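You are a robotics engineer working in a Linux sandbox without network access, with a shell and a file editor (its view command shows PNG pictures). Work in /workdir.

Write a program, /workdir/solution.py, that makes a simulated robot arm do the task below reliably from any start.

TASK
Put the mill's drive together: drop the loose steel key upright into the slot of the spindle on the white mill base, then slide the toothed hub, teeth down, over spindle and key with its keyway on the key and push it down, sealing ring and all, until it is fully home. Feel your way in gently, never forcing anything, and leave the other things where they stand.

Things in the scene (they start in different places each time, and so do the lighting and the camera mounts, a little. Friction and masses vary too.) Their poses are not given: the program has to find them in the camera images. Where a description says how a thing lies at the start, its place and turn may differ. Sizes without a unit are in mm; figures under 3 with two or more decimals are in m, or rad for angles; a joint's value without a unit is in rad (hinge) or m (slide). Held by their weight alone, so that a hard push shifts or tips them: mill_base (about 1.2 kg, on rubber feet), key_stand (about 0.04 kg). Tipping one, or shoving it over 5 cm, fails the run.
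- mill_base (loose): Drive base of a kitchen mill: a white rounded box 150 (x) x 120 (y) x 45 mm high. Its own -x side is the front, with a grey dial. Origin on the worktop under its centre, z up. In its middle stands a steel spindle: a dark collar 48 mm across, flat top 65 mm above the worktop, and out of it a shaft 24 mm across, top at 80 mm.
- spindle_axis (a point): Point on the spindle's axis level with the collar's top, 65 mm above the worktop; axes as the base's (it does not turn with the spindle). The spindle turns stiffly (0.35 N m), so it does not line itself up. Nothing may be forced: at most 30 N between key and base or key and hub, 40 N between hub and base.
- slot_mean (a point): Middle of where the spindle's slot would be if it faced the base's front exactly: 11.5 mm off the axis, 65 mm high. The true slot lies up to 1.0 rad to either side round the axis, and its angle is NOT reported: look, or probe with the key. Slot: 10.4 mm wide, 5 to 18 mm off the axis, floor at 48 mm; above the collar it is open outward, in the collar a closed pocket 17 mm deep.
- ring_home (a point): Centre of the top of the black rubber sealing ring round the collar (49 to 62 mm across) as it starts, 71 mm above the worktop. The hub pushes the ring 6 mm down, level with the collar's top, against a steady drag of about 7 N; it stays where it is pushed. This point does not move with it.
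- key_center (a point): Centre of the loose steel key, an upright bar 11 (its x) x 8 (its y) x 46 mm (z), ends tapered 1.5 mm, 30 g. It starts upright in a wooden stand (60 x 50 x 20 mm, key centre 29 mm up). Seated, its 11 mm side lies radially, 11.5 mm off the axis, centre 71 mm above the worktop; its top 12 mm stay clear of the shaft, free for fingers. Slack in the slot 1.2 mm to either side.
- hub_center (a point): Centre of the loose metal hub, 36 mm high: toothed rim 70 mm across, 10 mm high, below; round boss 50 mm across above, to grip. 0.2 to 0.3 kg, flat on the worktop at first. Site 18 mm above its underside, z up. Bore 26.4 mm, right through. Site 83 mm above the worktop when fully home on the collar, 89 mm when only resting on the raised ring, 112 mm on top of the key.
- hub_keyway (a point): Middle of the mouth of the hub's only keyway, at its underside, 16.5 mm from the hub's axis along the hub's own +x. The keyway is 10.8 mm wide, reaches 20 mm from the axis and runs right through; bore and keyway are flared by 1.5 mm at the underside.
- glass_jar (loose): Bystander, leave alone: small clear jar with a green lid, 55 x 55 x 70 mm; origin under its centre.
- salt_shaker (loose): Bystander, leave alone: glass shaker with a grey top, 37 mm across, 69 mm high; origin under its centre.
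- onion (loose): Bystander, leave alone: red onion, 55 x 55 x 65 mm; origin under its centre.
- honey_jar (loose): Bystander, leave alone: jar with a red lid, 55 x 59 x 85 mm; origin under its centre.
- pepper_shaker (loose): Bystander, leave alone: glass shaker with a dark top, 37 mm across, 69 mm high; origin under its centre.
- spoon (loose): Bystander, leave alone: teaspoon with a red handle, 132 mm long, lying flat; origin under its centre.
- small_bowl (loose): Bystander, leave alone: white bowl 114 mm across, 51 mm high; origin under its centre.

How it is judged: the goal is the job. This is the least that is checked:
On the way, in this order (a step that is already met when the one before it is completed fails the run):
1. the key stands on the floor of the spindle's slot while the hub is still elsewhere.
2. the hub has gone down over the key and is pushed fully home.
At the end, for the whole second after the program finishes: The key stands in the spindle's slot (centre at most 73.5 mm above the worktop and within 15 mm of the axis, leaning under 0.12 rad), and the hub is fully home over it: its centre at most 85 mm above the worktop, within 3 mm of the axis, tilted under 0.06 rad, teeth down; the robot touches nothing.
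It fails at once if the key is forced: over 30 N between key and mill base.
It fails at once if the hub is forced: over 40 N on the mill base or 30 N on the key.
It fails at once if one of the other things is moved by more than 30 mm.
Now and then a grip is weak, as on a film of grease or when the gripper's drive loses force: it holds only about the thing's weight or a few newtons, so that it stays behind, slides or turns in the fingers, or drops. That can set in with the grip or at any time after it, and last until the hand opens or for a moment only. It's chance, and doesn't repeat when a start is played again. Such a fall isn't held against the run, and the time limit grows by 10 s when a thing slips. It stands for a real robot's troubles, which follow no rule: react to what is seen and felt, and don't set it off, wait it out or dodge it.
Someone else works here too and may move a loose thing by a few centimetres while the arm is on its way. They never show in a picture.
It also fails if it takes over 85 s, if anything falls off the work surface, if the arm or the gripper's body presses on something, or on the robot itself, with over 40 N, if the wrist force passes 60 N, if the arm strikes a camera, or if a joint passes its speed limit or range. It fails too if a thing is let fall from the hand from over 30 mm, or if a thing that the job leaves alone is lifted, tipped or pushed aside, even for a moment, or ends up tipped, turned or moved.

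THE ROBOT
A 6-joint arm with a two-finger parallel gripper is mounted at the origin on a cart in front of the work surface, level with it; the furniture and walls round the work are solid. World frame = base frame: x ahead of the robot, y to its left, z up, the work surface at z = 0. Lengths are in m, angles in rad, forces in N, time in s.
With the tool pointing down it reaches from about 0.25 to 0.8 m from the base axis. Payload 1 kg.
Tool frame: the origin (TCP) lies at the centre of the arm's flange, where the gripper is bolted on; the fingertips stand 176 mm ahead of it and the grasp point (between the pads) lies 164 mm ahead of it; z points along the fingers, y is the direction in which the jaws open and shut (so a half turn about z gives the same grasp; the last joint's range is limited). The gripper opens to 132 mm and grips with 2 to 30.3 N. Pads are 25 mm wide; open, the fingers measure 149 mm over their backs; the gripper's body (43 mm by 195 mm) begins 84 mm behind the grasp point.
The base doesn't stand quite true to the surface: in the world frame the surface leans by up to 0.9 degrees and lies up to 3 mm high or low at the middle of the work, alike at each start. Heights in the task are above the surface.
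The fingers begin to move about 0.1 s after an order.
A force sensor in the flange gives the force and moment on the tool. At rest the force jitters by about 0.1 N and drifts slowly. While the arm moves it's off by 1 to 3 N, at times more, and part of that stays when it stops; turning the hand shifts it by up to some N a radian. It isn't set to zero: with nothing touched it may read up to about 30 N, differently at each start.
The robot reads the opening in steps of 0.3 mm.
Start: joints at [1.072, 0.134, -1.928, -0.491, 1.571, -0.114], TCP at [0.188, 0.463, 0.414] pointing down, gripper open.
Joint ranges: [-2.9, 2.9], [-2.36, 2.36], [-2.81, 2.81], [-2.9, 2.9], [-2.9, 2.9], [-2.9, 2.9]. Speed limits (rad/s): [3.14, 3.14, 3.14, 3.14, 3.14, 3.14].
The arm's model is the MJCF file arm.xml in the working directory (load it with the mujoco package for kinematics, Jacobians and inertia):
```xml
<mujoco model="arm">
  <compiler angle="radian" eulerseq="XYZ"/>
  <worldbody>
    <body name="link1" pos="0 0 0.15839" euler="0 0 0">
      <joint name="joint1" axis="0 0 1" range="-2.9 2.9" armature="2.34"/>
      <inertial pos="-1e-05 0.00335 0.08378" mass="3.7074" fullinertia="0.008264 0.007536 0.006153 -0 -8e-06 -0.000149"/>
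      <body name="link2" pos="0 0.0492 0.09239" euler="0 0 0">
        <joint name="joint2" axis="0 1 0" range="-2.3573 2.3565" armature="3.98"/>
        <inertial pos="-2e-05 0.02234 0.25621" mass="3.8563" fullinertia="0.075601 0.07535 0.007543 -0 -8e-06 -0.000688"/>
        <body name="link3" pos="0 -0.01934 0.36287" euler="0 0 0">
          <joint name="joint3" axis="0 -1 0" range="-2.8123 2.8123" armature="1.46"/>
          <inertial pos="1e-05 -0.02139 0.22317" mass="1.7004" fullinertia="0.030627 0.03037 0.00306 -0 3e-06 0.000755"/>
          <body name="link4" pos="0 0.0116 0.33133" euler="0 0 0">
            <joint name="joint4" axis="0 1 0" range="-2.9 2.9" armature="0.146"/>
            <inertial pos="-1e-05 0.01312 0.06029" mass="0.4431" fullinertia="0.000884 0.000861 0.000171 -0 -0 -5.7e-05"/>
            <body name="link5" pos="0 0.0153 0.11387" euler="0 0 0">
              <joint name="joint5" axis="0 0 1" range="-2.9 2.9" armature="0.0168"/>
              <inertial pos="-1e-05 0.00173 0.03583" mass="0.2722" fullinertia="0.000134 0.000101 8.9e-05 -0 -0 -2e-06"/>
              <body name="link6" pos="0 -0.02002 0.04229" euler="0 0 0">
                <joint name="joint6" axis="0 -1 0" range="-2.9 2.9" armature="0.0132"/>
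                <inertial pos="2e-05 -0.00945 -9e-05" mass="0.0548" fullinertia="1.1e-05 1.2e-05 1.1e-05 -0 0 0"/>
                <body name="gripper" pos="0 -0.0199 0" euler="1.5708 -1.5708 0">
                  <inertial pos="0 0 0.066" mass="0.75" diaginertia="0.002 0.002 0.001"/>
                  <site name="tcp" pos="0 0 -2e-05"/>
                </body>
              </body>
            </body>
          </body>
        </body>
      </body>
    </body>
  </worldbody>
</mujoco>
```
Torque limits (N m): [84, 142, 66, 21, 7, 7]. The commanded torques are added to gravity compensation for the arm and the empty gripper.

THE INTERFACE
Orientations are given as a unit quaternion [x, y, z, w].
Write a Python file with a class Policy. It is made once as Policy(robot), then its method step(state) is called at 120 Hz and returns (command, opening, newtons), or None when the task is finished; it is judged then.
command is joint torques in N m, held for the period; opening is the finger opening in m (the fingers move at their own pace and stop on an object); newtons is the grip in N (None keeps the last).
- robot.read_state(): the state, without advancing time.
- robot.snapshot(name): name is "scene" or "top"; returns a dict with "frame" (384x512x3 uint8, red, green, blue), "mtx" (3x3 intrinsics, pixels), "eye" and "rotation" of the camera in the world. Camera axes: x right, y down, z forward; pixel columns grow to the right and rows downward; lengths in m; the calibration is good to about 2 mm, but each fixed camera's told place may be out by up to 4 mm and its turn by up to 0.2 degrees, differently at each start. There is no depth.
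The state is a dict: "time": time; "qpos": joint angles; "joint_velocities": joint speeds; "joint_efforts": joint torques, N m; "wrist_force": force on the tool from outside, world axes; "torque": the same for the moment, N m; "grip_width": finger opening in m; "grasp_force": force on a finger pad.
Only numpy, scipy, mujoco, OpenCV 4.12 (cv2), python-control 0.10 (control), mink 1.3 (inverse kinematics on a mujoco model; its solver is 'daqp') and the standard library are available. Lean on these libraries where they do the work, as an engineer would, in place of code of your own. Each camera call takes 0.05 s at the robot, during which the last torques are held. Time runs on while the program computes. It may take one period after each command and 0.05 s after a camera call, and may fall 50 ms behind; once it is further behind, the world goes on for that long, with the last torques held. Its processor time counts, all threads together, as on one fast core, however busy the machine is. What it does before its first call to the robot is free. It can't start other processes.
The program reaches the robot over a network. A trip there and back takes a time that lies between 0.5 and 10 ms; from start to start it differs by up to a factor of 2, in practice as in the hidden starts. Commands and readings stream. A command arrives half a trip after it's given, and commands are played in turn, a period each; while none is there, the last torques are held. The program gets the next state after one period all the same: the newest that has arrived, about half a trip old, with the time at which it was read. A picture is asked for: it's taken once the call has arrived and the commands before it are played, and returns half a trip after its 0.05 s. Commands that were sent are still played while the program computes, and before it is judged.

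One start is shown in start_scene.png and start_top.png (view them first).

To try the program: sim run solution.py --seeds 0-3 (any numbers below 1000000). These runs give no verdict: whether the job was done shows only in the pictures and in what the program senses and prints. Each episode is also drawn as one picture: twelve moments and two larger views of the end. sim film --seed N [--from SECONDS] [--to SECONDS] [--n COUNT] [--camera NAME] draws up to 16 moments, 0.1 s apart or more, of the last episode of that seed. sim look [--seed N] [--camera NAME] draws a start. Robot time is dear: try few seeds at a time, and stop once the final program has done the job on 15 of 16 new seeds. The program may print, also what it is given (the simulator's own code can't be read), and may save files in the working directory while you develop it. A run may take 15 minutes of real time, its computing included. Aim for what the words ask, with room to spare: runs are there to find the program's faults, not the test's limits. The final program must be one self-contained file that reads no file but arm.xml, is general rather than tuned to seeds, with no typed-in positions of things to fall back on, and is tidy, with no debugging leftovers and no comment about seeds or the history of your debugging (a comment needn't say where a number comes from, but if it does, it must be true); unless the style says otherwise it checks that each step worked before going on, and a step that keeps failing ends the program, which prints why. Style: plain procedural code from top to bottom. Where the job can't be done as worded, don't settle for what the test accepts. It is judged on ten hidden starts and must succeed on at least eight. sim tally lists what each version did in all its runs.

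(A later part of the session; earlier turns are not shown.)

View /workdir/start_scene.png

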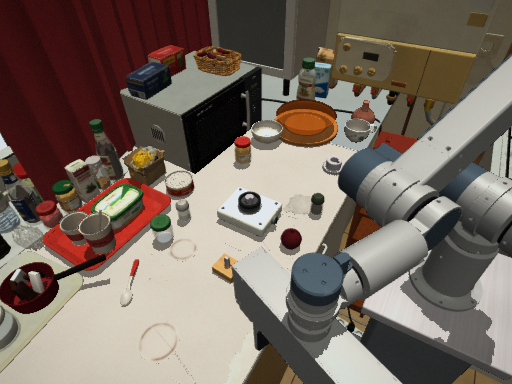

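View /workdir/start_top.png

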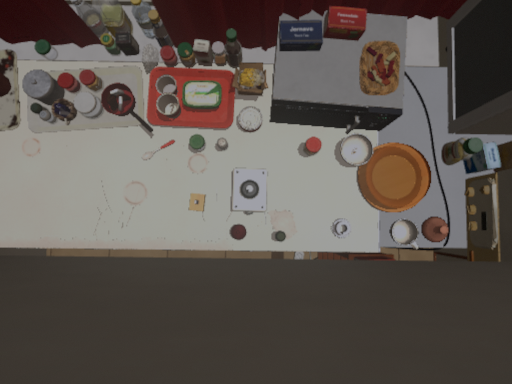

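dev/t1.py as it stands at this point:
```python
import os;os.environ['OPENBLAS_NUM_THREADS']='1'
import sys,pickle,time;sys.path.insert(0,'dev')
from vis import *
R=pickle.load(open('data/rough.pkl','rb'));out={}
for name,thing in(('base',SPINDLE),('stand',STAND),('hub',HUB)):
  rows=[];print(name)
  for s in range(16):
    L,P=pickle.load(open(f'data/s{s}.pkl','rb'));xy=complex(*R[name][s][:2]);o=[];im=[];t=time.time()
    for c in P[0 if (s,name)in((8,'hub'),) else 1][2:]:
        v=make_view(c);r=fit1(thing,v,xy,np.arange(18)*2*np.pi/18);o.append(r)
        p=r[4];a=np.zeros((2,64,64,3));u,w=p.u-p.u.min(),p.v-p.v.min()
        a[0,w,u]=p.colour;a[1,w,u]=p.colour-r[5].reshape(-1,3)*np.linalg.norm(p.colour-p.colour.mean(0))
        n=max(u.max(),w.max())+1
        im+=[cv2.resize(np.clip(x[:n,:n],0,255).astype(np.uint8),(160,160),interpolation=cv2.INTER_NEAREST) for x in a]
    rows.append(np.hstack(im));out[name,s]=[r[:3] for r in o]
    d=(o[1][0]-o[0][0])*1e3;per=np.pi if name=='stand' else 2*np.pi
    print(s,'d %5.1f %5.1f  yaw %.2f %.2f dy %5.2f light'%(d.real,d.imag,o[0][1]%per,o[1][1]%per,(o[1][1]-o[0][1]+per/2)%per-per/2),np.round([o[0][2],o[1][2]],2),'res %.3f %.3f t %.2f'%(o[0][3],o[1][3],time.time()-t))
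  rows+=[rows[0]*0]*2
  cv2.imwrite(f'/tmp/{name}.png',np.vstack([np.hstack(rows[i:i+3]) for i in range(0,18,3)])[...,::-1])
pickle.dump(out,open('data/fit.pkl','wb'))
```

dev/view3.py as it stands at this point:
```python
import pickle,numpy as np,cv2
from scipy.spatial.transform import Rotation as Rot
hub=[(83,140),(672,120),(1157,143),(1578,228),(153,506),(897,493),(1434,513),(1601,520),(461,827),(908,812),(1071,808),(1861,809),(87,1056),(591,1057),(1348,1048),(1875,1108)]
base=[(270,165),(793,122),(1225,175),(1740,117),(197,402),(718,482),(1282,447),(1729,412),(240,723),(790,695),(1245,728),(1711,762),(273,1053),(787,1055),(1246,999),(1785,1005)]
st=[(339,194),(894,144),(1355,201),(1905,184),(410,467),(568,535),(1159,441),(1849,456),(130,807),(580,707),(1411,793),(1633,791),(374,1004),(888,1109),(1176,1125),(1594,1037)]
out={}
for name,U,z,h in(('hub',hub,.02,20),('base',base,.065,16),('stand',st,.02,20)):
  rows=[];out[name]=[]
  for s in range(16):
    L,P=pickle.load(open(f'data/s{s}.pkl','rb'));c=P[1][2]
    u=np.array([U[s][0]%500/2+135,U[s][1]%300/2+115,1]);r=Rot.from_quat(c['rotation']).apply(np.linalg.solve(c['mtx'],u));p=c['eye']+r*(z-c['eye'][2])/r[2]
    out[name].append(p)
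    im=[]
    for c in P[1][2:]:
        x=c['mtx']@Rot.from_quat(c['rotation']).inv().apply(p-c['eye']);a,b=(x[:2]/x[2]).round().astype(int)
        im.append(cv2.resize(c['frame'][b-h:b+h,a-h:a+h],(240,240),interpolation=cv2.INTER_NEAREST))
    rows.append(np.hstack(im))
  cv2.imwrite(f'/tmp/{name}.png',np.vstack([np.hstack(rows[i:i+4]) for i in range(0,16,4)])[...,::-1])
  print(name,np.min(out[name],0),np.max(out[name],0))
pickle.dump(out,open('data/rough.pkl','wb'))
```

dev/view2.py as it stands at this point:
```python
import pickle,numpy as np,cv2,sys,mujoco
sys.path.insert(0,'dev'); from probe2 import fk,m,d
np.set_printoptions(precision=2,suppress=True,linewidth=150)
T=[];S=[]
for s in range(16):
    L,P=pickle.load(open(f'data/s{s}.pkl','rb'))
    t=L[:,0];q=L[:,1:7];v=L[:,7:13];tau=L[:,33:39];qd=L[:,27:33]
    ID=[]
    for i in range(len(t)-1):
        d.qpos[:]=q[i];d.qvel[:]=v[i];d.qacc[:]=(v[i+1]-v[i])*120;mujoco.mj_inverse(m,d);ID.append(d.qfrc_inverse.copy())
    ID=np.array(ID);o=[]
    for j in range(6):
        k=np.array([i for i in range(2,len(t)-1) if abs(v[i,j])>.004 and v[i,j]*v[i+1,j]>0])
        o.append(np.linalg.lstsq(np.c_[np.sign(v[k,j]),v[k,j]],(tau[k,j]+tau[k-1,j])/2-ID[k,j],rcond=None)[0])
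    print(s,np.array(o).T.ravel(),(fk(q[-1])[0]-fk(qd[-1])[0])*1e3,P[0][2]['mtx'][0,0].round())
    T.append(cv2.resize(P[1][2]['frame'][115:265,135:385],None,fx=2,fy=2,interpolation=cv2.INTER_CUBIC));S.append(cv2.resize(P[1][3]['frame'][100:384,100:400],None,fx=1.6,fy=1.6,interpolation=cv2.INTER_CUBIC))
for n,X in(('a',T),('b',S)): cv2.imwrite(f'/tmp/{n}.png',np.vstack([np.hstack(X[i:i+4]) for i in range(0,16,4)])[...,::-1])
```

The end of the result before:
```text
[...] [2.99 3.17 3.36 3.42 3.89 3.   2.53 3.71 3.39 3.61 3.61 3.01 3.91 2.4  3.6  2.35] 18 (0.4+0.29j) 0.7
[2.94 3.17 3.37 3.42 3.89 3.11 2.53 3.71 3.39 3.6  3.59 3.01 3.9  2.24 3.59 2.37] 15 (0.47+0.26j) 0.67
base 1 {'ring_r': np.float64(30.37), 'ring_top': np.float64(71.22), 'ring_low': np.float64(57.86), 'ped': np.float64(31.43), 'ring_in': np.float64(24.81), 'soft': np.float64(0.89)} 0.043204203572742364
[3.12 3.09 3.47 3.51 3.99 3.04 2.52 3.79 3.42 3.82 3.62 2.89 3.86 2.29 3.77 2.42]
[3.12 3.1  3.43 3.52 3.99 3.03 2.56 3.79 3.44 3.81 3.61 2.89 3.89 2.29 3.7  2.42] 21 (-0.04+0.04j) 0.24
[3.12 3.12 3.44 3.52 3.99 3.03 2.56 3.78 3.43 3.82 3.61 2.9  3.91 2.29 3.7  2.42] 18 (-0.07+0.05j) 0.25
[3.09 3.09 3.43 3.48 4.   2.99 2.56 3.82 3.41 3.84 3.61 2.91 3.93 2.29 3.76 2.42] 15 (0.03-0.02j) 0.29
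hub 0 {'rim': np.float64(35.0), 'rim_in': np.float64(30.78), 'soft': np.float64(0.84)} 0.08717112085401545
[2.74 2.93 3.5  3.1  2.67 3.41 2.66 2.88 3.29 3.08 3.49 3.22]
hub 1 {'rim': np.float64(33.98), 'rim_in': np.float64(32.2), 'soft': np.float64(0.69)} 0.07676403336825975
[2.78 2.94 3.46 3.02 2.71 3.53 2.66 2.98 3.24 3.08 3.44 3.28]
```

```bash
cd /workdir; cat > solution.py <<'E'
"""Assemble the mill's drive: key into the spindle's slot, then hub over spindle and key.

Points on the worktop are complex numbers x + iy. Every function that moves the arm is a
generator that yields one command per control period.
"""
from types import SimpleNamespace

import cv2
import mink
import mujoco
import numpy as np
from scipy.optimize import least_squares
from scipy.spatial.transform import Rotation

MM = 1e-3
DT = 1 / 120

# The arm. The friction figures were measured in free motion.
FINGER_LENGTH = 0.176
DRY_FRICTION = np.array([4.0, 7.1, 3.23, 0.8, 0.34, 0.295])
VISCOUS_FRICTION = np.array([3.0, 4.2, 1.8, 0.31, 0.32, 0.24])
BANDWIDTH = 36.0
GRIP = 30.0
LOOKOUT = 0.17 + 0.27j
LOOKOUT_HEIGHT = 0.24
TRAVEL_HEIGHT = 0.16

# The parts, with heights above the worktop.
BASE_TOP, COLLAR_TOP, RING_TOP, SHAFT_TOP = 45 * MM, 65 * MM, 71 * MM, 80 * MM
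SLOT_FLOOR, SLOT_RADIUS = 48 * MM, 11.5 * MM
STAND_TOP, KEY_TOP_IN_STAND = 20 * MM, 52 * MM
KEY_LENGTH, KEY_THICKNESS, KEY_GRIP_DEPTH = 46 * MM, 8 * MM, 11.5 * MM
RIM_TOP, BOSS_WIDTH, HUB_WEIGHT = 10 * MM, 50 * MM, 2.5

TRIES = 4


class Setback(Exception):
    """A step did not work out; the message says how."""


def wrap(angle, period=2 * np.pi):
    return (angle + period / 2) % period - period / 2


# ---------------------------------------------------------------- shapes
# A shape is a list of layers, back to front, in mm in the thing's own frame. A pixel's ray is
# at p + s * z at height z, and `light` is the slope of a ray to the lamp. Each layer holds the
# signed distance of the rays from its outline, its usual brightness and its shading terms.

def post(p, s, radius, z0, z1):
    z = np.clip(-(p * np.conj(s)).real / (np.abs(s) ** 2 + 1e-12), z0, z1)
    return np.abs(p + s * z) - radius


def rect(p, half_x, half_y):
    return np.maximum(np.abs(p.real) - half_x, np.abs(p.imag) - half_y)


def block(p, s, half_x, half_y, z0, z1):
    mid, half_z = p + s * (z0 + z1) / 2, (z1 - z0) / 2
    sx, sy = np.abs(s.real), np.abs(s.imag)
    across = (np.abs((mid * np.conj(s)).imag) - half_x * sy - half_y * sx) / (np.abs(s) + 1e-12)
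    return np.maximum(rect(mid, half_x + half_z * sx, half_y + half_z * sy), across)


def roundness(p, s, radius):
    side = np.clip((p * np.conj(s)).imag / (radius * np.abs(s) + 1e-12), -1, 1)
    return [side, np.sqrt(1 - side ** 2)]


def spindle_layers(p, s, light):
    collar = np.maximum(np.abs(p + s * 71) - 24.6, np.abs(p + s * 65) - 24)
    shaft = post(p, s, 12, 65, 80)
    pocket, groove, notch = (rect(p + s * z - 11.5, 6.5, 5.2) for z in (65, 73, 80))
    return [(post(p + s * 45, light, 31, 0, 25), 0.7, []),
            (post(p, s, 31.5, 45, 60), 0.2, roundness(p, s, 31)),
            (post(p, s, 30.4, 59, 71), 0.1, []),
            (collar, 0.35, []),
            (np.maximum(collar, post(p + s * 65, light, 12, 0, 15)), 0.3, []),
            (np.maximum(collar, pocket), 0.35, []),
            (shaft, 0.4, roundness(p, s, 12)),
            (np.maximum(shaft, np.minimum(groove, notch)), 0.4, []),
            (np.maximum(np.abs(p + s * 80) - 12, -notch), 0.8, [])]


def keyed_spindle_layers(p, s, light):
    return spindle_layers(p, s, light) + [
        (block(p - 11.5, s, 5.5, 4, 74, 92), 0.4, roundness(p - 11.5, s, 6)),
        (rect(p + s * 94 - 11.5, 4.5, 3), 0.9, [])]


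def stand_layers(p, s, light):
    q = p + s * 20
    top = rect(q, 30, 25)
    end_face = np.tanh((np.abs(q.real) - 30) / (np.abs(s.real) + 0.01)
                       - (np.abs(q.imag) - 25) / (np.abs(s.imag) + 0.01))
    return [(block(p, light, 30, 25, 0, 20), 1.0, []),
            (block(p, s, 30, 25, 0, 20), 0.2, [end_face]),
            (top, 0.2, []),
            (np.maximum(top, block(q, light, 5.5, 4, 0, 32)), 0.2, []),
            (rect(q, 6.5, 5), 0.5, []),
            (block(p, s, 5.5, 4, 20, 50), 0.9, roundness(p, s, 6)),
            (rect(p + s * 52, 4.5, 3), 0.9, [])]


def bore(p):
    return np.minimum(np.abs(p) - 13.2, rect(p - 10, 10, 5.4))


def hub_layers(p, s, light):
    rim = np.abs(p + s * 10)
    mouth = bore(p + s * 36)
    floor = np.maximum(mouth, bore(p))
    return [(np.minimum(post(p, light, 34, 0, 10), post(p, light, 25, 0, 36)), 0.7, []),
            (post(p, s, 34, 0, 10), 0.55, roundness(p, s, 35)),
            (rim - 35, 0.9, []),
            (rim - 31.5, 1.05, []),
            (np.maximum(rim - 34, post(p + s * 10, light, 25, 0, 26)), 0.7, []),
            (post(p, s, 25, 10, 36), 0.55, roundness(p, s, 25)),
            (np.abs(p + s * 36) - 25, 1.05, []),
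            (mouth, 0.55, roundness(p, s, 14)[:1]),
            (floor, 0.7, []),
            (np.maximum(floor, bore(p + light * 36)), 1.0, [])]


def brightness(image):
    return image.mean(axis=2)


def blueness(image):
    return image[..., 2] / (image[..., :2].mean(axis=2) + 10)


def make_shape(name, layers, radius, low, high, channel=brightness, period=2 * np.pi):
    return SimpleNamespace(name=name, layers=layers, radius=radius * MM, low=low * MM,
                           high=high * MM, channel=channel, period=period)


SPINDLE = make_shape("spindle", spindle_layers, 37, 45, 80)
KEYED_SPINDLE = make_shape("spindle", keyed_spindle_layers, 37, 45, 80)
STAND = make_shape("key stand", stand_layers, 45, 0, 30, blueness, np.pi)
HUB = make_shape("hub", hub_layers, 41, 0, 32)


# ---------------------------------------------------------------- seeing

def make_view(shot):
    to_pixel = shot["mtx"] @ Rotation.from_quat(shot["rotation"]).as_matrix().T
    return SimpleNamespace(image=shot["frame"].astype(np.float32), eye=np.array(shot["eye"]),
                           to_pixel=to_pixel, focal=shot["mtx"][0, 0])


def project(view, xy, z):
    xy = np.asarray(xy)
    points = np.stack([xy.real, xy.imag, np.broadcast_to(z, xy.shape)], axis=-1)
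    pixels = (points - view.eye) @ view.to_pixel.T
    return (pixels[..., :2] / pixels[..., 2:]).astype(np.float32)


def ray_slope(view, xy, z):
    return (complex(*view.eye[:2]) - xy) / (view.eye[2] - z)


def rectify(view, image, grid, z):
    """The image as it falls on a grid of points in the level plane at height z."""
    return cv2.remap(image, project(view, grid, z), None, cv2.INTER_LINEAR,
                     borderMode=cv2.BORDER_REPLICATE)


def square_grid(reach, step):
    ticks = np.arange(-reach, reach + 1) * step
    return ticks[:, None] + 1j * ticks


def cut_patch(view, xy, radius, low, high):
    """The pixels that show an upright cylinder, with their rays."""
    circle = xy + radius * np.exp(1j * np.linspace(0, 2 * np.pi, 24))
    outline = np.vstack([project(view, circle, low), project(view, circle, high)])
    mask = np.zeros(view.image.shape[:2], np.uint8)
    cv2.fillConvexPoly(mask, cv2.convexHull(outline.round().astype(np.int32)), 1)
    v, u = np.nonzero(mask)
    rays = np.c_[u, v, np.ones(len(u))] @ np.linalg.inv(view.to_pixel).T
    slope = (rays[:, 0] + 1j * rays[:, 1]) / rays[:, 2]
    colour = view.image[v, u] - view.image[v, u].mean(axis=0)
    return SimpleNamespace(colour=colour / (np.linalg.norm(colour) + 1e-6), slope=slope,
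                           foot=complex(*view.eye[:2]) - slope * view.eye[2],
                           blur=0.65 * np.linalg.norm(view.eye - [xy.real, xy.imag, high]) / view.focal)


def paint(shape, patch, xy, yaw, light):
    """Each pixel's share of the background and of every layer, and the layers themselves."""
    turn = np.exp(-1j * yaw)
    layers = shape.layers((patch.foot - xy) * turn / MM, patch.slope * turn, light * turn)
    outlines = np.minimum.accumulate([layer[0] for layer in layers[::-1]])[::-1]
    cover = 0.5 - 0.5 * np.tanh(outlines * MM / patch.blur)
    return -np.diff(cover, axis=0, prepend=1, append=0), layers


def misfit(shape, patch, xy, yaw, light):
    """What is left of a patch's contrast when the shape is painted in the best colours."""
    shares, layers = paint(shape, patch, xy, yaw, light)
    shading = [share * term for share, layer in zip(shares[1:], layers) for term in layer[2]]
    basis = np.vstack([shares, *shading])
    colours = np.linalg.solve(basis @ basis.T + 0.02 * np.eye(len(basis)), basis @ patch.colour)
    return (patch.colour - basis.T @ colours).ravel()


def cost(shape, patch, xy, yaw, light):
    return np.sum(misfit(shape, patch, xy, yaw, light) ** 2)


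def refine(shape, patch, xy, yaw, light):
    def unpack(x):
        return xy + complex(x[0], x[1]) * MM, yaw + x[2] / 10, light + complex(x[3], x[4]) / 20

    result = least_squares(lambda x: np.r_[misfit(shape, patch, *unpack(x)), 0.003 * x[3:]],
                           np.zeros(5), max_nfev=10, xtol=1e-2, ftol=2e-3)
    return SimpleNamespace(**dict(zip(("xy", "yaw", "light"), unpack(result.x))), error=2 * result.cost)


def likeness_map(shape, view, light, grid, step):
    """How much the view looks like the shape at each grid point, matched tile by tile."""
    z = (shape.low + shape.high) / 2
    reach, tile = round(shape.radius / step) + 2, 40
    around = square_grid(reach, step)
    flat = np.pad(rectify(view, shape.channel(view.image), grid, z), reach, mode="edge")
    likeness = np.zeros(grid.shape, np.float32)
    for i in range(0, grid.shape[0], tile):
        for j in range(0, grid.shape[1], tile):
            slope = ray_slope(view, grid[i:i + tile, j:j + tile].mean(), z)
            patch = SimpleNamespace(foot=around.ravel() - slope * z, slope=slope, blur=step)
            shares, layers = paint(shape, patch, 0, 0, light)
            template = np.array([1] + [layer[1] for layer in layers]) @ shares
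            likeness[i:i + tile, j:j + tile] = cv2.matchTemplate(
                flat[i:i + tile + 2 * reach, j:j + tile + 2 * reach],
                template.reshape(around.shape).astype(np.float32), cv2.TM_CCOEFF_NORMED)
    return likeness


def candidates(shape, views, light):
    """The likeliest places within the arm's reach, each as one point per view."""
    step, slack = 3 * MM, 4
    grid = np.arange(0.27, 0.75, step)[:, None] + 1j * np.arange(-0.54, 0.54, step)
    maps = [likeness_map(shape, view, light, grid, step) for view in views]
    total = maps[0] + cv2.dilate(maps[1], np.ones((2 * slack + 1,) * 2))
    total[np.abs(grid) > 0.8] = -2
    for _ in range(3):
        best = grid.flat[total.argmax()]
        near = np.abs(grid - best) < (slack + 1) * step
        yield [best, grid[near][maps[1][near].argmax()]]
        total[np.abs(grid - best) < shape.radius] = -2


def fit(shape, views, places, lights):
    """Fit the shape in each view; the views share their vote on the yaw."""
    patches = [cut_patch(view, xy, shape.radius, shape.low, shape.high) for view, xy in zip(views, places)]
    light = min(lights, key=lambda light: cost(shape, patches[0], places[0], 0, light))
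    yaws = np.linspace(0, shape.period, 18, endpoint=False)
    fits = [SimpleNamespace(xy=xy, light=light) for xy in places]
    for _ in range(2):
        costs = [[cost(shape, patch, f.xy, yaw, f.light) for yaw in yaws] for patch, f in zip(patches, fits)]
        yaw = yaws[np.log(costs).sum(axis=0).argmin()]
        fits = [refine(shape, patch, f.xy, yaw, f.light) for patch, f in zip(patches, fits)]
    return fits


def locate(shape, views, lights):
    """Find a thing. Its place is the top camera's, for a worktop at height zero."""
    for places in candidates(shape, views, np.mean(lights)):
        fits = fit(shape, views, places, lights)
        errors = np.array([f.error for f in fits])
        if errors[0] < 0.25 and errors[1] < 0.5:
            yaw = np.average([f.yaw for f in fits], weights=1 / np.maximum(errors, 0.1) ** 2)
            return SimpleNamespace(shape=shape, views=views, fits=fits, yaw=yaw, light=fits[0].light,
                                   slope=ray_slope(views[0], fits[0].xy, shape.high))
    raise Setback(f"the {shape.name} is not to be seen")


def shift_since(thing, view):
    """How far a thing has moved in the scene camera's picture since it was located."""
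    step, search = 2 * MM, 30
    shape = thing.shape
    grid = thing.fits[1].xy + square_grid(round(shape.radius / step) + search, step)
    details = []
    for image in (thing.views[1].image, view.image):
        flat = np.log(rectify(view, shape.channel(image + 10), grid, (shape.low + shape.high) / 2))
        details.append(np.tanh(8 * (flat - cv2.GaussianBlur(flat, (0, 0), 2.5))))
    match = cv2.matchTemplate(details[1], details[0][search:-search, search:-search], cv2.TM_CCOEFF_NORMED)
    return abs(square_grid(search, step).flat[match.argmax()]), match.max(), match[search, search]


# ---------------------------------------------------------------- moving
# The arm's goal is the fingertips' x, y and z, the hand's yaw, and its pitch about the jaw axis.

def make_arm(robot):
    model = mujoco.MjModel.from_xml_path("arm.xml")
    model.opt.gravity[:] = 0
    return SimpleNamespace(robot=robot, model=model, data=mujoco.MjData(model), ik=mink.Configuration(model),
                           task=mink.FrameTask("tcp", "site", position_cost=1.0, orientation_cost=0.3),
                           limits=[mink.ConfigurationLimit(model)], goal=None, speed=np.zeros(6),
                           opening=0.09, payload=0.0, held=None, wrench=None, zero=None)


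def hand_axes(yaw, pitch):
    return Rotation.from_euler("xyz", [np.pi, pitch, yaw]).as_matrix()


def sense(arm, state):
    """Take in a state: fingertip pose, and the filtered wrench relative to the last tare."""
    arm.state = state
    arm.data.qpos[:], arm.data.qvel[:] = state["qpos"], state["joint_velocities"]
    mujoco.mj_forward(arm.model, arm.data)
    axes = arm.data.site("tcp").xmat.reshape(3, 3)
    arm.tip = arm.data.site("tcp").xpos + FINGER_LENGTH * axes[:, 2]
    in_hand = np.array([state["wrist_force"], state["torque"]]) @ axes
    if arm.goal is None:
        arm.goal = np.r_[arm.tip, np.arctan2(axes[1, 0], axes[0, 0]), 0]
        arm.ik.update(state["qpos"])
        arm.wrench, arm.zero = in_hand, in_hand
    arm.wrench = arm.wrench + 0.4 * (in_hand - arm.wrench)
    arm.force, arm.moment = (arm.wrench - arm.zero) @ axes.T


def payload_torque(arm):
    jacobian = np.zeros((3, 6))
    mujoco.mj_jac(arm.model, arm.data, jacobian, None, arm.tip, arm.model.body("gripper").id)
    return arm.payload * jacobian[2]


def servo(arm):
    """One period of computed-torque control towards the goal, with friction compensation."""
    axes = hand_axes(*arm.goal[3:])
    flange = arm.goal[:3] - FINGER_LENGTH * axes[:, 2]
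    arm.task.set_target(mink.SE3.from_rotation_and_translation(mink.SO3.from_matrix(axes), flange))
    speed = mink.solve_ik(arm.ik, [arm.task], DT, "daqp", damping=1e-9, limits=arm.limits)
    arm.ik.integrate_inplace(speed, DT)
    change, arm.speed = np.clip(speed - arm.speed, -15 * DT, 15 * DT), speed
    error = arm.ik.q - 1.5 * DT * speed - arm.data.qpos
    wanted = change / DT + BANDWIDTH ** 2 * error + 1.3 * BANDWIDTH * (speed - change - arm.data.qvel)
    torque = np.zeros(6)
    mujoco.mj_mulM(arm.model, arm.data, torque, wanted)
    torque += arm.data.qfrc_bias + payload_torque(arm) + VISCOUS_FRICTION * speed
    torque += 0.97 * DRY_FRICTION * np.clip((speed + 10 * error) / 0.004, -1, 1)
    yield torque, arm.opening, GRIP


def wait(arm, seconds):
    for _ in range(round(seconds / DT)):
        yield from servo(arm)


def tare(arm):
    yield from wait(arm, 0.06)
    readings = []
    for _ in range(10):
        yield from servo(arm)
        readings.append(arm.wrench)
    arm.zero = np.mean(readings, axis=0)
    yield from servo(arm)


def photograph(arm, *cameras):
    """Take pictures while joint friction holds the arm, which also leaves time to study them."""
    yield from wait(arm, 0.08)
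    yield payload_torque(arm), arm.opening, GRIP
    return [make_view(arm.robot.snapshot(camera)) for camera in cameras]


def goal_xy(arm):
    return complex(*arm.goal[:2])


def glide(arm, xy=None, z=None, yaw=None, pitch=None, accel=2.0):
    """Move smoothly in a straight line through free space; what is not given stays as it is."""
    xy = goal_xy(arm) if xy is None else xy
    start = arm.goal.copy()
    end = np.array([old if new is None else new for old, new in zip(start, (xy.real, xy.imag, z, yaw, pitch))])
    distance = np.linalg.norm((end - start)[:3])
    turn = np.abs(end - start)[3:].sum() + abs(np.angle(xy / goal_xy(arm)))
    seconds = max(0.15, np.sqrt(5.8 * distance / accel), 2.5 * distance, 0.8 * turn, 0.7 * np.sqrt(turn))
    before = arm.wrench[0]
    for u in np.linspace(0, 1, round(seconds / DT) + 1)[1:]:
        arm.goal = start + u ** 3 * (10 - 15 * u + 6 * u ** 2) * (end - start)
        yield from servo(arm)
        if np.linalg.norm(arm.wrench[0] - before) > 12:
            arm.goal[:3] = arm.tip
            raise Setback("the hand met something on its way")


def travel(arm, xy, yaw, z=TRAVEL_HEIGHT):
    """Rise clear of everything on the worktop, then cross to a point above xy."""
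    if arm.goal[2] < TRAVEL_HEIGHT - 5 * MM:
        yield from glide(arm, z=TRAVEL_HEIGHT)
    yield from glide(arm, xy, z, yaw)


def feel(arm, direction, distance, limit=1.8, speed=12 * MM):
    """Creep along until something pushes back. Returns the fingertips' place then, or None."""
    yield from tare(arm)
    for i in range(round(distance / speed / DT) + 5):
        arm.goal[:3] += np.multiply(direction, speed * DT * min(1, (i + 1) / 10))
        yield from servo(arm)
        if -arm.force @ direction > limit:
            touched = arm.tip.copy()
            arm.goal[:3] += np.multiply(direction, (touched - arm.goal[:3]) @ direction)
            return touched
    return None


def feel_height(arm, expected, doubt, what):
    """Touch down on a level surface. Returns how far it lies above the expected height."""
    yield from glide(arm, z=expected + doubt, accel=1.0)
    touched = yield from feel(arm, (0, 0, -1), 2 * doubt, limit=2.5)
    if touched is None:
        raise Setback(f"the fingers did not find {what}")
    return touched[2] - expected


def feel_side(arm, direction, distance, what):
    """Touch an upright surface along a level unit direction. Returns the place along it."""
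    touched = yield from feel(arm, (direction.real, direction.imag, 0), distance)
    if touched is None:
        raise Setback(f"found no {what}")
    return (complex(*touched[:2]) / direction).real


def beyond(value, deadband):
    return value - np.clip(value, -deadband, deadband)


def sink(arm, z, limit, speed=15 * MM):
    """Go down to z with at most `limit` newtons, giving way to side forces and to twist.

    Returns True on arrival and False when held up.
    """
    heights = []
    while arm.tip[2] > z:
        arm.goal[:2] += 2.5 * MM * DT * np.clip(beyond(arm.force[:2], 0.8), -4, 4)
        arm.goal[3] += 2.0 * DT * np.clip(beyond(arm.moment[2], 0.03), -0.15, 0.15)
        arm.goal[2] -= speed * DT * np.clip(1 - arm.force[2] / limit, -0.3, min(1, (len(heights) + 1) / 10))
        yield from servo(arm)
        heights.append(arm.tip[2])
        if len(heights) > 45 and heights[-45] - heights[-1] < 0.12 * MM:
            return False
    return True


def set_fingers(arm, opening):
    """Order an opening and wait until the fingers have stopped. Returns the width."""
    arm.opening = opening
    widths = []
    while len(widths) < 30 or max(widths[-10:]) - min(widths[-10:]) > 0.4 * MM:
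        yield from servo(arm)
        widths.append(arm.state["grip_width"])
    return widths[-1]


def nearest_yaw(arm, yaw, xy, period=np.pi):
    """Of the hand yaws that do the same job, the one that keeps the last joint nearest its middle."""
    return np.angle(xy) + wrap(yaw - np.angle(xy), period)


# ---------------------------------------------------------------- the job

def survey(arm):
    yield from travel(arm, LOOKOUT, 0.0, LOOKOUT_HEIGHT)
    return (yield from photograph(arm, "top", "scene"))


def locate_spindle(views, shape=SPINDLE):
    lights = [0j] + [size * np.exp(1j * k * np.pi / 4) for size in (0.3, 0.7) for k in range(8)]
    return locate(shape, views, lights)


def place_of(thing, world, floor):
    """A located thing's place in the robot's frame, given the worktop's height under it."""
    return thing.fits[0].xy + thing.slope * floor + world.camera_offset


def confirm_unmoved(arm, thing):
    view, = yield from photograph(arm, "scene")
    shift, best, zero = shift_since(thing, view)
    print(f"{arm.state['time']:.1f} {thing.shape.name} shift {shift / MM:.1f} {best:.2f} {zero:.2f}")
    if shift > 5 * MM:
        raise Setback(f"the {thing.shape.name} has been moved")


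def crosswise_yaw(arm, thing):
    """The hand yaw that lets the scene camera look between the fingers."""
    xy = thing.fits[0].xy
    return nearest_yaw(arm, np.angle(ray_slope(thing.views[1], xy, 0)), xy)


def calibrate(arm, world):
    """Touch the base's top and the ring's four sides, to tie the top camera to the robot."""
    spindle = world.spindle = locate_spindle((yield from survey(arm)))
    centre, yaw = place_of(spindle, world, 0), crosswise_yaw(arm, spindle)
    arm.opening = 86 * MM
    yield from travel(arm, centre, yaw, 0.12)
    yield from confirm_unmoved(arm, spindle)
    world.floor = yield from feel_height(arm, BASE_TOP, 7 * MM, "the base's top")
    yield from glide(arm, z=world.floor + 58 * MM)
    for turn in (0, np.pi / 2):
        yield from glide(arm, centre, yaw=yaw + turn)
        jaws = 1j * np.exp(1j * (yaw + turn))
        near = yield from feel_side(arm, jaws, 24 * MM, "ring")
        yield from glide(arm, goal_xy(arm) - jaws * 20 * MM)
        far = yield from feel_side(arm, -jaws, 8 * MM, "ring")
        centre += jaws * ((near - far) / 2 - (centre / jaws).real)
        print(f"{arm.state['time']:.1f} ring {(86 * MM - near - far) / MM:.2f}")
    yield from glide(arm, centre)
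    world.camera_offset += centre - place_of(spindle, world, world.floor)
    print("floor", world.floor, "offset", world.camera_offset, "centre", centre)


def grip(arm, width, what):
    found = yield from set_fingers(arm, 0.0)
    print(f"{arm.state['time']:.1f} grip {found / MM:.1f} {arm.state['grasp_force']:.1f}", arm.force.round(1))
    if abs(found - width) > 1.5 * MM:
        raise Setback(f"the fingers closed to {found / MM:.1f} mm on the {what}")


def pick_key(arm, world):
    stand = locate(STAND, world.spindle.views, [world.spindle.light])
    xy = place_of(stand, world, world.floor)
    arm.opening = 26 * MM
    yield from travel(arm, xy, nearest_yaw(arm, stand.yaw, xy))
    yield from glide(arm, z=world.floor + 0.08)
    yield from confirm_unmoved(arm, stand)
    rise = yield from feel_height(arm, world.floor + STAND_TOP, 8 * MM, "the key stand")
    floor = world.floor + rise
    print("stand", xy, floor)
    yield from glide(arm, place_of(stand, world, floor), floor + KEY_TOP_IN_STAND - KEY_GRIP_DEPTH)
    yield from confirm_unmoved(arm, stand)
    yield from tare(arm)
    yield from grip(arm, KEY_THICKNESS, "key")
    yield from glide(arm, z=arm.goal[2] + 20 * MM, accel=0.4)


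def insert_key(arm, world):
    axis, angle = place_of(world.spindle, world, world.floor), world.spindle.yaw
    tips = world.floor + KEY_LENGTH - KEY_GRIP_DEPTH
    yaw = nearest_yaw(arm, angle, axis)
    yield from travel(arm, axis + (SLOT_RADIUS + 1.5 * MM) * np.exp(1j * angle), yaw)
    yield from confirm_unmoved(arm, world.spindle)
    for turn in (0, 0.3, -0.3, 0.6, -0.6):
        outward = np.exp(1j * (angle + turn))
        yield from glide(arm, axis + (SLOT_RADIUS + 1.5 * MM) * outward, tips + SHAFT_TOP + 3 * MM, yaw + turn)
        yield from tare(arm)
        if (yield from sink(arm, tips + RING_TOP, 4)):
            break
        print("blocked", (arm.tip[2] - tips) / MM)
        yield from glide(arm, z=tips + SHAFT_TOP + 3 * MM)
    else:
        raise Setback("the key did not find the slot")
    back = -(yield from feel_side(arm, -outward, 7 * MM, "back wall in the slot"))
    yield from glide(arm, goal_xy(arm) + 1 * MM * outward)
    left = yield from feel_side(arm, 1j * outward, 6 * MM, "side wall in the slot")
    yield from glide(arm, goal_xy(arm) - 1j * MM * outward)
    right = -(yield from feel_side(arm, -1j * outward, 6 * MM, "side wall in the slot"))
    turn += ((left + right) / 2 - (axis / outward).imag) / (9 * MM)
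    print(f"{arm.state['time']:.1f} back {(back - (axis / outward).real) / MM - 10.5:.2f} play {(left - right) / MM:.2f} turn {turn:.3f}",
          [round(wrap(f.yaw - angle), 3) for f in world.spindle.fits])
    world.slot_angle = angle + turn
    radius = back - (axis / outward).real + 1 * MM
    yield from glide(arm, axis + radius * np.exp(1j * world.slot_angle), yaw=yaw + turn)
    yield from tare(arm)
    yield from sink(arm, tips + SLOT_FLOOR - 2 * MM, 4)
    print(f"{arm.state['time']:.1f} key bottom", (arm.tip[2] - tips) / MM, arm.force.round(1))
    if abs(arm.tip[2] - tips - SLOT_FLOOR) > 1.5 * MM:
        raise Setback("the key did not reach the slot's floor")
    yield from glide(arm, z=arm.tip[2] + 0.2 * MM)
    yield from set_fingers(arm, 24 * MM)


def pick_hub(arm, world):
    views = yield from survey(arm)
    world.spindle = locate_spindle(views, KEYED_SPINDLE)
    print("keyed", [(round(f.error, 3), round(wrap(f.yaw - world.slot_angle), 2)) for f in world.spindle.fits], place_of(world.spindle, world, world.floor))
    hub = locate(HUB, views, [world.spindle.light])
    xy, yaw = place_of(hub, world, world.floor), crosswise_yaw(arm, hub)
    world.keyway = hub.yaw - yaw
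    arm.opening = 60 * MM
    yield from travel(arm, xy, yaw)
    yield from glide(arm, z=world.floor + 0.065)
    yield from confirm_unmoved(arm, hub)
    floor = world.floor + (yield from feel_height(arm, world.floor + RIM_TOP, 8 * MM, "the hub's rim"))
    print("hub", xy, floor, [round(wrap(f.yaw - hub.yaw), 3) for f in hub.fits])
    yield from glide(arm, z=floor + RIM_TOP + 1 * MM)
    yield from glide(arm, place_of(hub, world, floor))
    yield from confirm_unmoved(arm, hub)
    yield from tare(arm)
    yield from grip(arm, BOSS_WIDTH, "hub")
    arm.payload = HUB_WEIGHT


def insert_hub(arm, world):
    axis = place_of(world.spindle, world, world.floor)
    tips = world.floor + RIM_TOP + 1 * MM
    yaw = nearest_yaw(arm, world.slot_angle - world.keyway, axis, 2 * np.pi)
    key_top = SLOT_FLOOR + KEY_LENGTH
    yield from travel(arm, axis, yaw)
    yield from confirm_unmoved(arm, world.spindle)
    for turn in (0, 0.3, -0.3):
        yield from glide(arm, axis, tips + key_top + 3 * MM, yaw + turn)
        yield from tare(arm)
        if (yield from sink(arm, tips + RING_TOP + 2 * MM, 6)):
            break
        print("blocked", (arm.tip[2] - tips) / MM)
        yield from glide(arm, z=tips + key_top + 3 * MM)
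    else:
        raise Setback("the hub did not go over key and shaft")
    yield from sink(arm, tips + COLLAR_TOP - 3 * MM, 16)
    print(f"{arm.state['time']:.1f} hub bottom", (arm.tip[2] - tips) / MM, arm.force.round(1), (goal_xy(arm) - axis) / np.exp(1j * yaw) / MM, arm.goal[3] - yaw)
    yield from glide(arm, z=arm.tip[2] + 0.2 * MM)
    arm.payload = 0.0
    yield from set_fingers(arm, 60 * MM)
    yield from glide(arm, z=TRAVEL_HEIGHT)


def job(arm):
    world = SimpleNamespace(camera_offset=0j, floor=0.0)
    try:
        yield from calibrate(arm, world)
        yield from pick_key(arm, world)
        yield from insert_key(arm, world)
        yield from pick_hub(arm, world)
        yield from insert_hub(arm, world)
    except Setback as setback:
        print(f"Giving up: {setback}")
    yield from wait(arm, 0.1)
    yield np.zeros(6), arm.opening, GRIP


class Policy:
    def __init__(self, robot):
        cv2.setNumThreads(1)
        self.arm = make_arm(robot)
        self.commands = job(self.arm)

    def step(self, state):
        sense(self.arm, state)
        return next(self.commands, None)
E
cat > dev/t3.py <<'E'
import os;os.environ['OPENBLAS_NUM_THREADS']='1'
import sys,pickle,time;sys.path.insert(0,'.')
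from solution import *
R=pickle.load(open('data/rough.pkl','rb'))
for s in range(16):
    V=[make_view(c) for c in pickle.load(open(f'data/s{s}.pkl','rb'))[1][1][2:]];t=time.time()
    sp=locate_spindle(V);o=''
    for n,sh in(('base',0),('stand',STAND),('hub',HUB)):
        try: th=locate(sh,V,[sp.light]) if sh else sp
        except Setback as e: o+=f'| {e} ';continue
        f=th.fits;o+='| %4.1f %4.1f y %5.2f %5.2f e %.2f %.2f '%(abs(f[0].xy-complex(*R[n][s][:2]))*1e3,abs(f[0].xy-f[1].xy)*1e3,f[0].yaw,f[1].yaw,f[0].error,f[1].error)
    print(s,o,'%.2f'%(time.time()-t))
E
python dev/t3.py
```

```text
0 |  2.0  6.9 y  2.79  3.09 e 0.02 0.06 |  1.5  6.7 y  0.53  0.54 e 0.08 0.04 |  5.1  8.4 y  2.75  2.77 e 0.08 0.14  0.56
1 |  0.9  7.1 y  3.17  3.07 e 0.01 0.04 |  2.4  8.5 y  0.08  0.09 e 0.04 0.02 |  4.8  4.7 y  2.95  2.94 e 0.13 0.07  0.51
2 |  1.1  8.1 y  3.25  3.46 e 0.02 0.04 |  3.4  6.7 y  2.92  2.93 e 0.10 0.05 |  3.4  7.5 y  2.37  2.39 e 0.04 0.11  0.52
3 |  2.2  4.1 y  3.40  3.50 e 0.02 0.03 |  2.0  5.3 y  2.98  2.98 e 0.05 0.02 |  3.4  5.2 y  3.52  3.46 e 0.13 0.11  0.39
4 |  1.9  6.9 y  3.80  3.96 e 0.02 0.05 |  1.1 13.4 y  3.01  3.02 e 0.03 0.02 |  4.7  3.5 y  3.09  3.04 e 0.12 0.08  0.37
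5 |  1.6  5.4 y  2.97  3.10 e 0.02 0.03 |  3.6  3.0 y -0.03 -0.02 e 0.04 0.03 |  5.7 11.4 y  2.68  2.71 e 0.06 0.05  0.43
6 |  2.9  5.5 y  2.50  2.52 e 0.01 0.03 |  4.1  3.3 y  2.96  2.95 e 0.04 0.02 |  2.6  8.0 y  3.42  3.53 e 0.06 0.05  0.35
7 |  0.4  4.1 y  3.73  3.81 e 0.02 0.04 |  0.5  3.7 y  0.46  0.47 e 0.05 0.02 |  3.6  5.4 y  2.67  2.64 e 0.14 0.10  0.45
8 |  2.3  7.3 y  3.59  3.45 e 0.03 0.05 |  2.4  4.5 y  3.07  3.03 e 0.05 0.03 |  5.4 14.0 y  2.57  2.44 e 0.06 0.47  0.52
9 |  2.0  6.1 y  3.59  3.79 e 0.02 0.06 |  4.5  8.9 y  0.34  0.33 e 0.02 0.03 |  3.0  6.6 y  2.88  2.98 e 0.07 0.06  0.54
10 |  4.3  4.3 y  3.60  3.59 e 0.02 0.05 |  0.7  8.0 y  0.17  0.17 e 0.04 0.02 |  2.8  1.9 y  3.26  3.25 e 0.10 0.19  0.59
11 |  2.4  3.3 y  2.83  2.89 e 0.02 0.06 |  6.6  2.4 y  2.81  2.82 e 0.03 0.04 |  2.7  6.0 y  3.12  3.14 e 0.04 0.09  0.54
12 |  1.4  6.3 y  3.93  3.91 e 0.02 0.06 |  3.0 11.7 y -0.09 -0.08 e 0.04 0.12 |  5.4  3.0 y  3.12  3.08 e 0.08 0.09  0.56
13 |  2.9  5.1 y  2.32  2.30 e 0.02 0.05 |  2.9  6.4 y  2.82  2.81 e 0.05 0.03 |  3.2  4.5 y  3.51  3.43 e 0.13 0.09  0.55
14 |  0.4  6.5 y  3.54  3.67 e 0.02 0.06 | 207.6 19.6 y  1.74  1.77 e 0.20 0.13 |  3.1  7.2 y  3.05  3.08 e 0.08 0.05  0.74
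15 |  1.5  5.0 y  2.47  2.46 e 0.03 0.05 |  3.4  3.1 y  3.02  3.03 e 0.03 0.05 |  3.8  5.3 y  3.17  3.28 e 0.11 0.04  0.48
```

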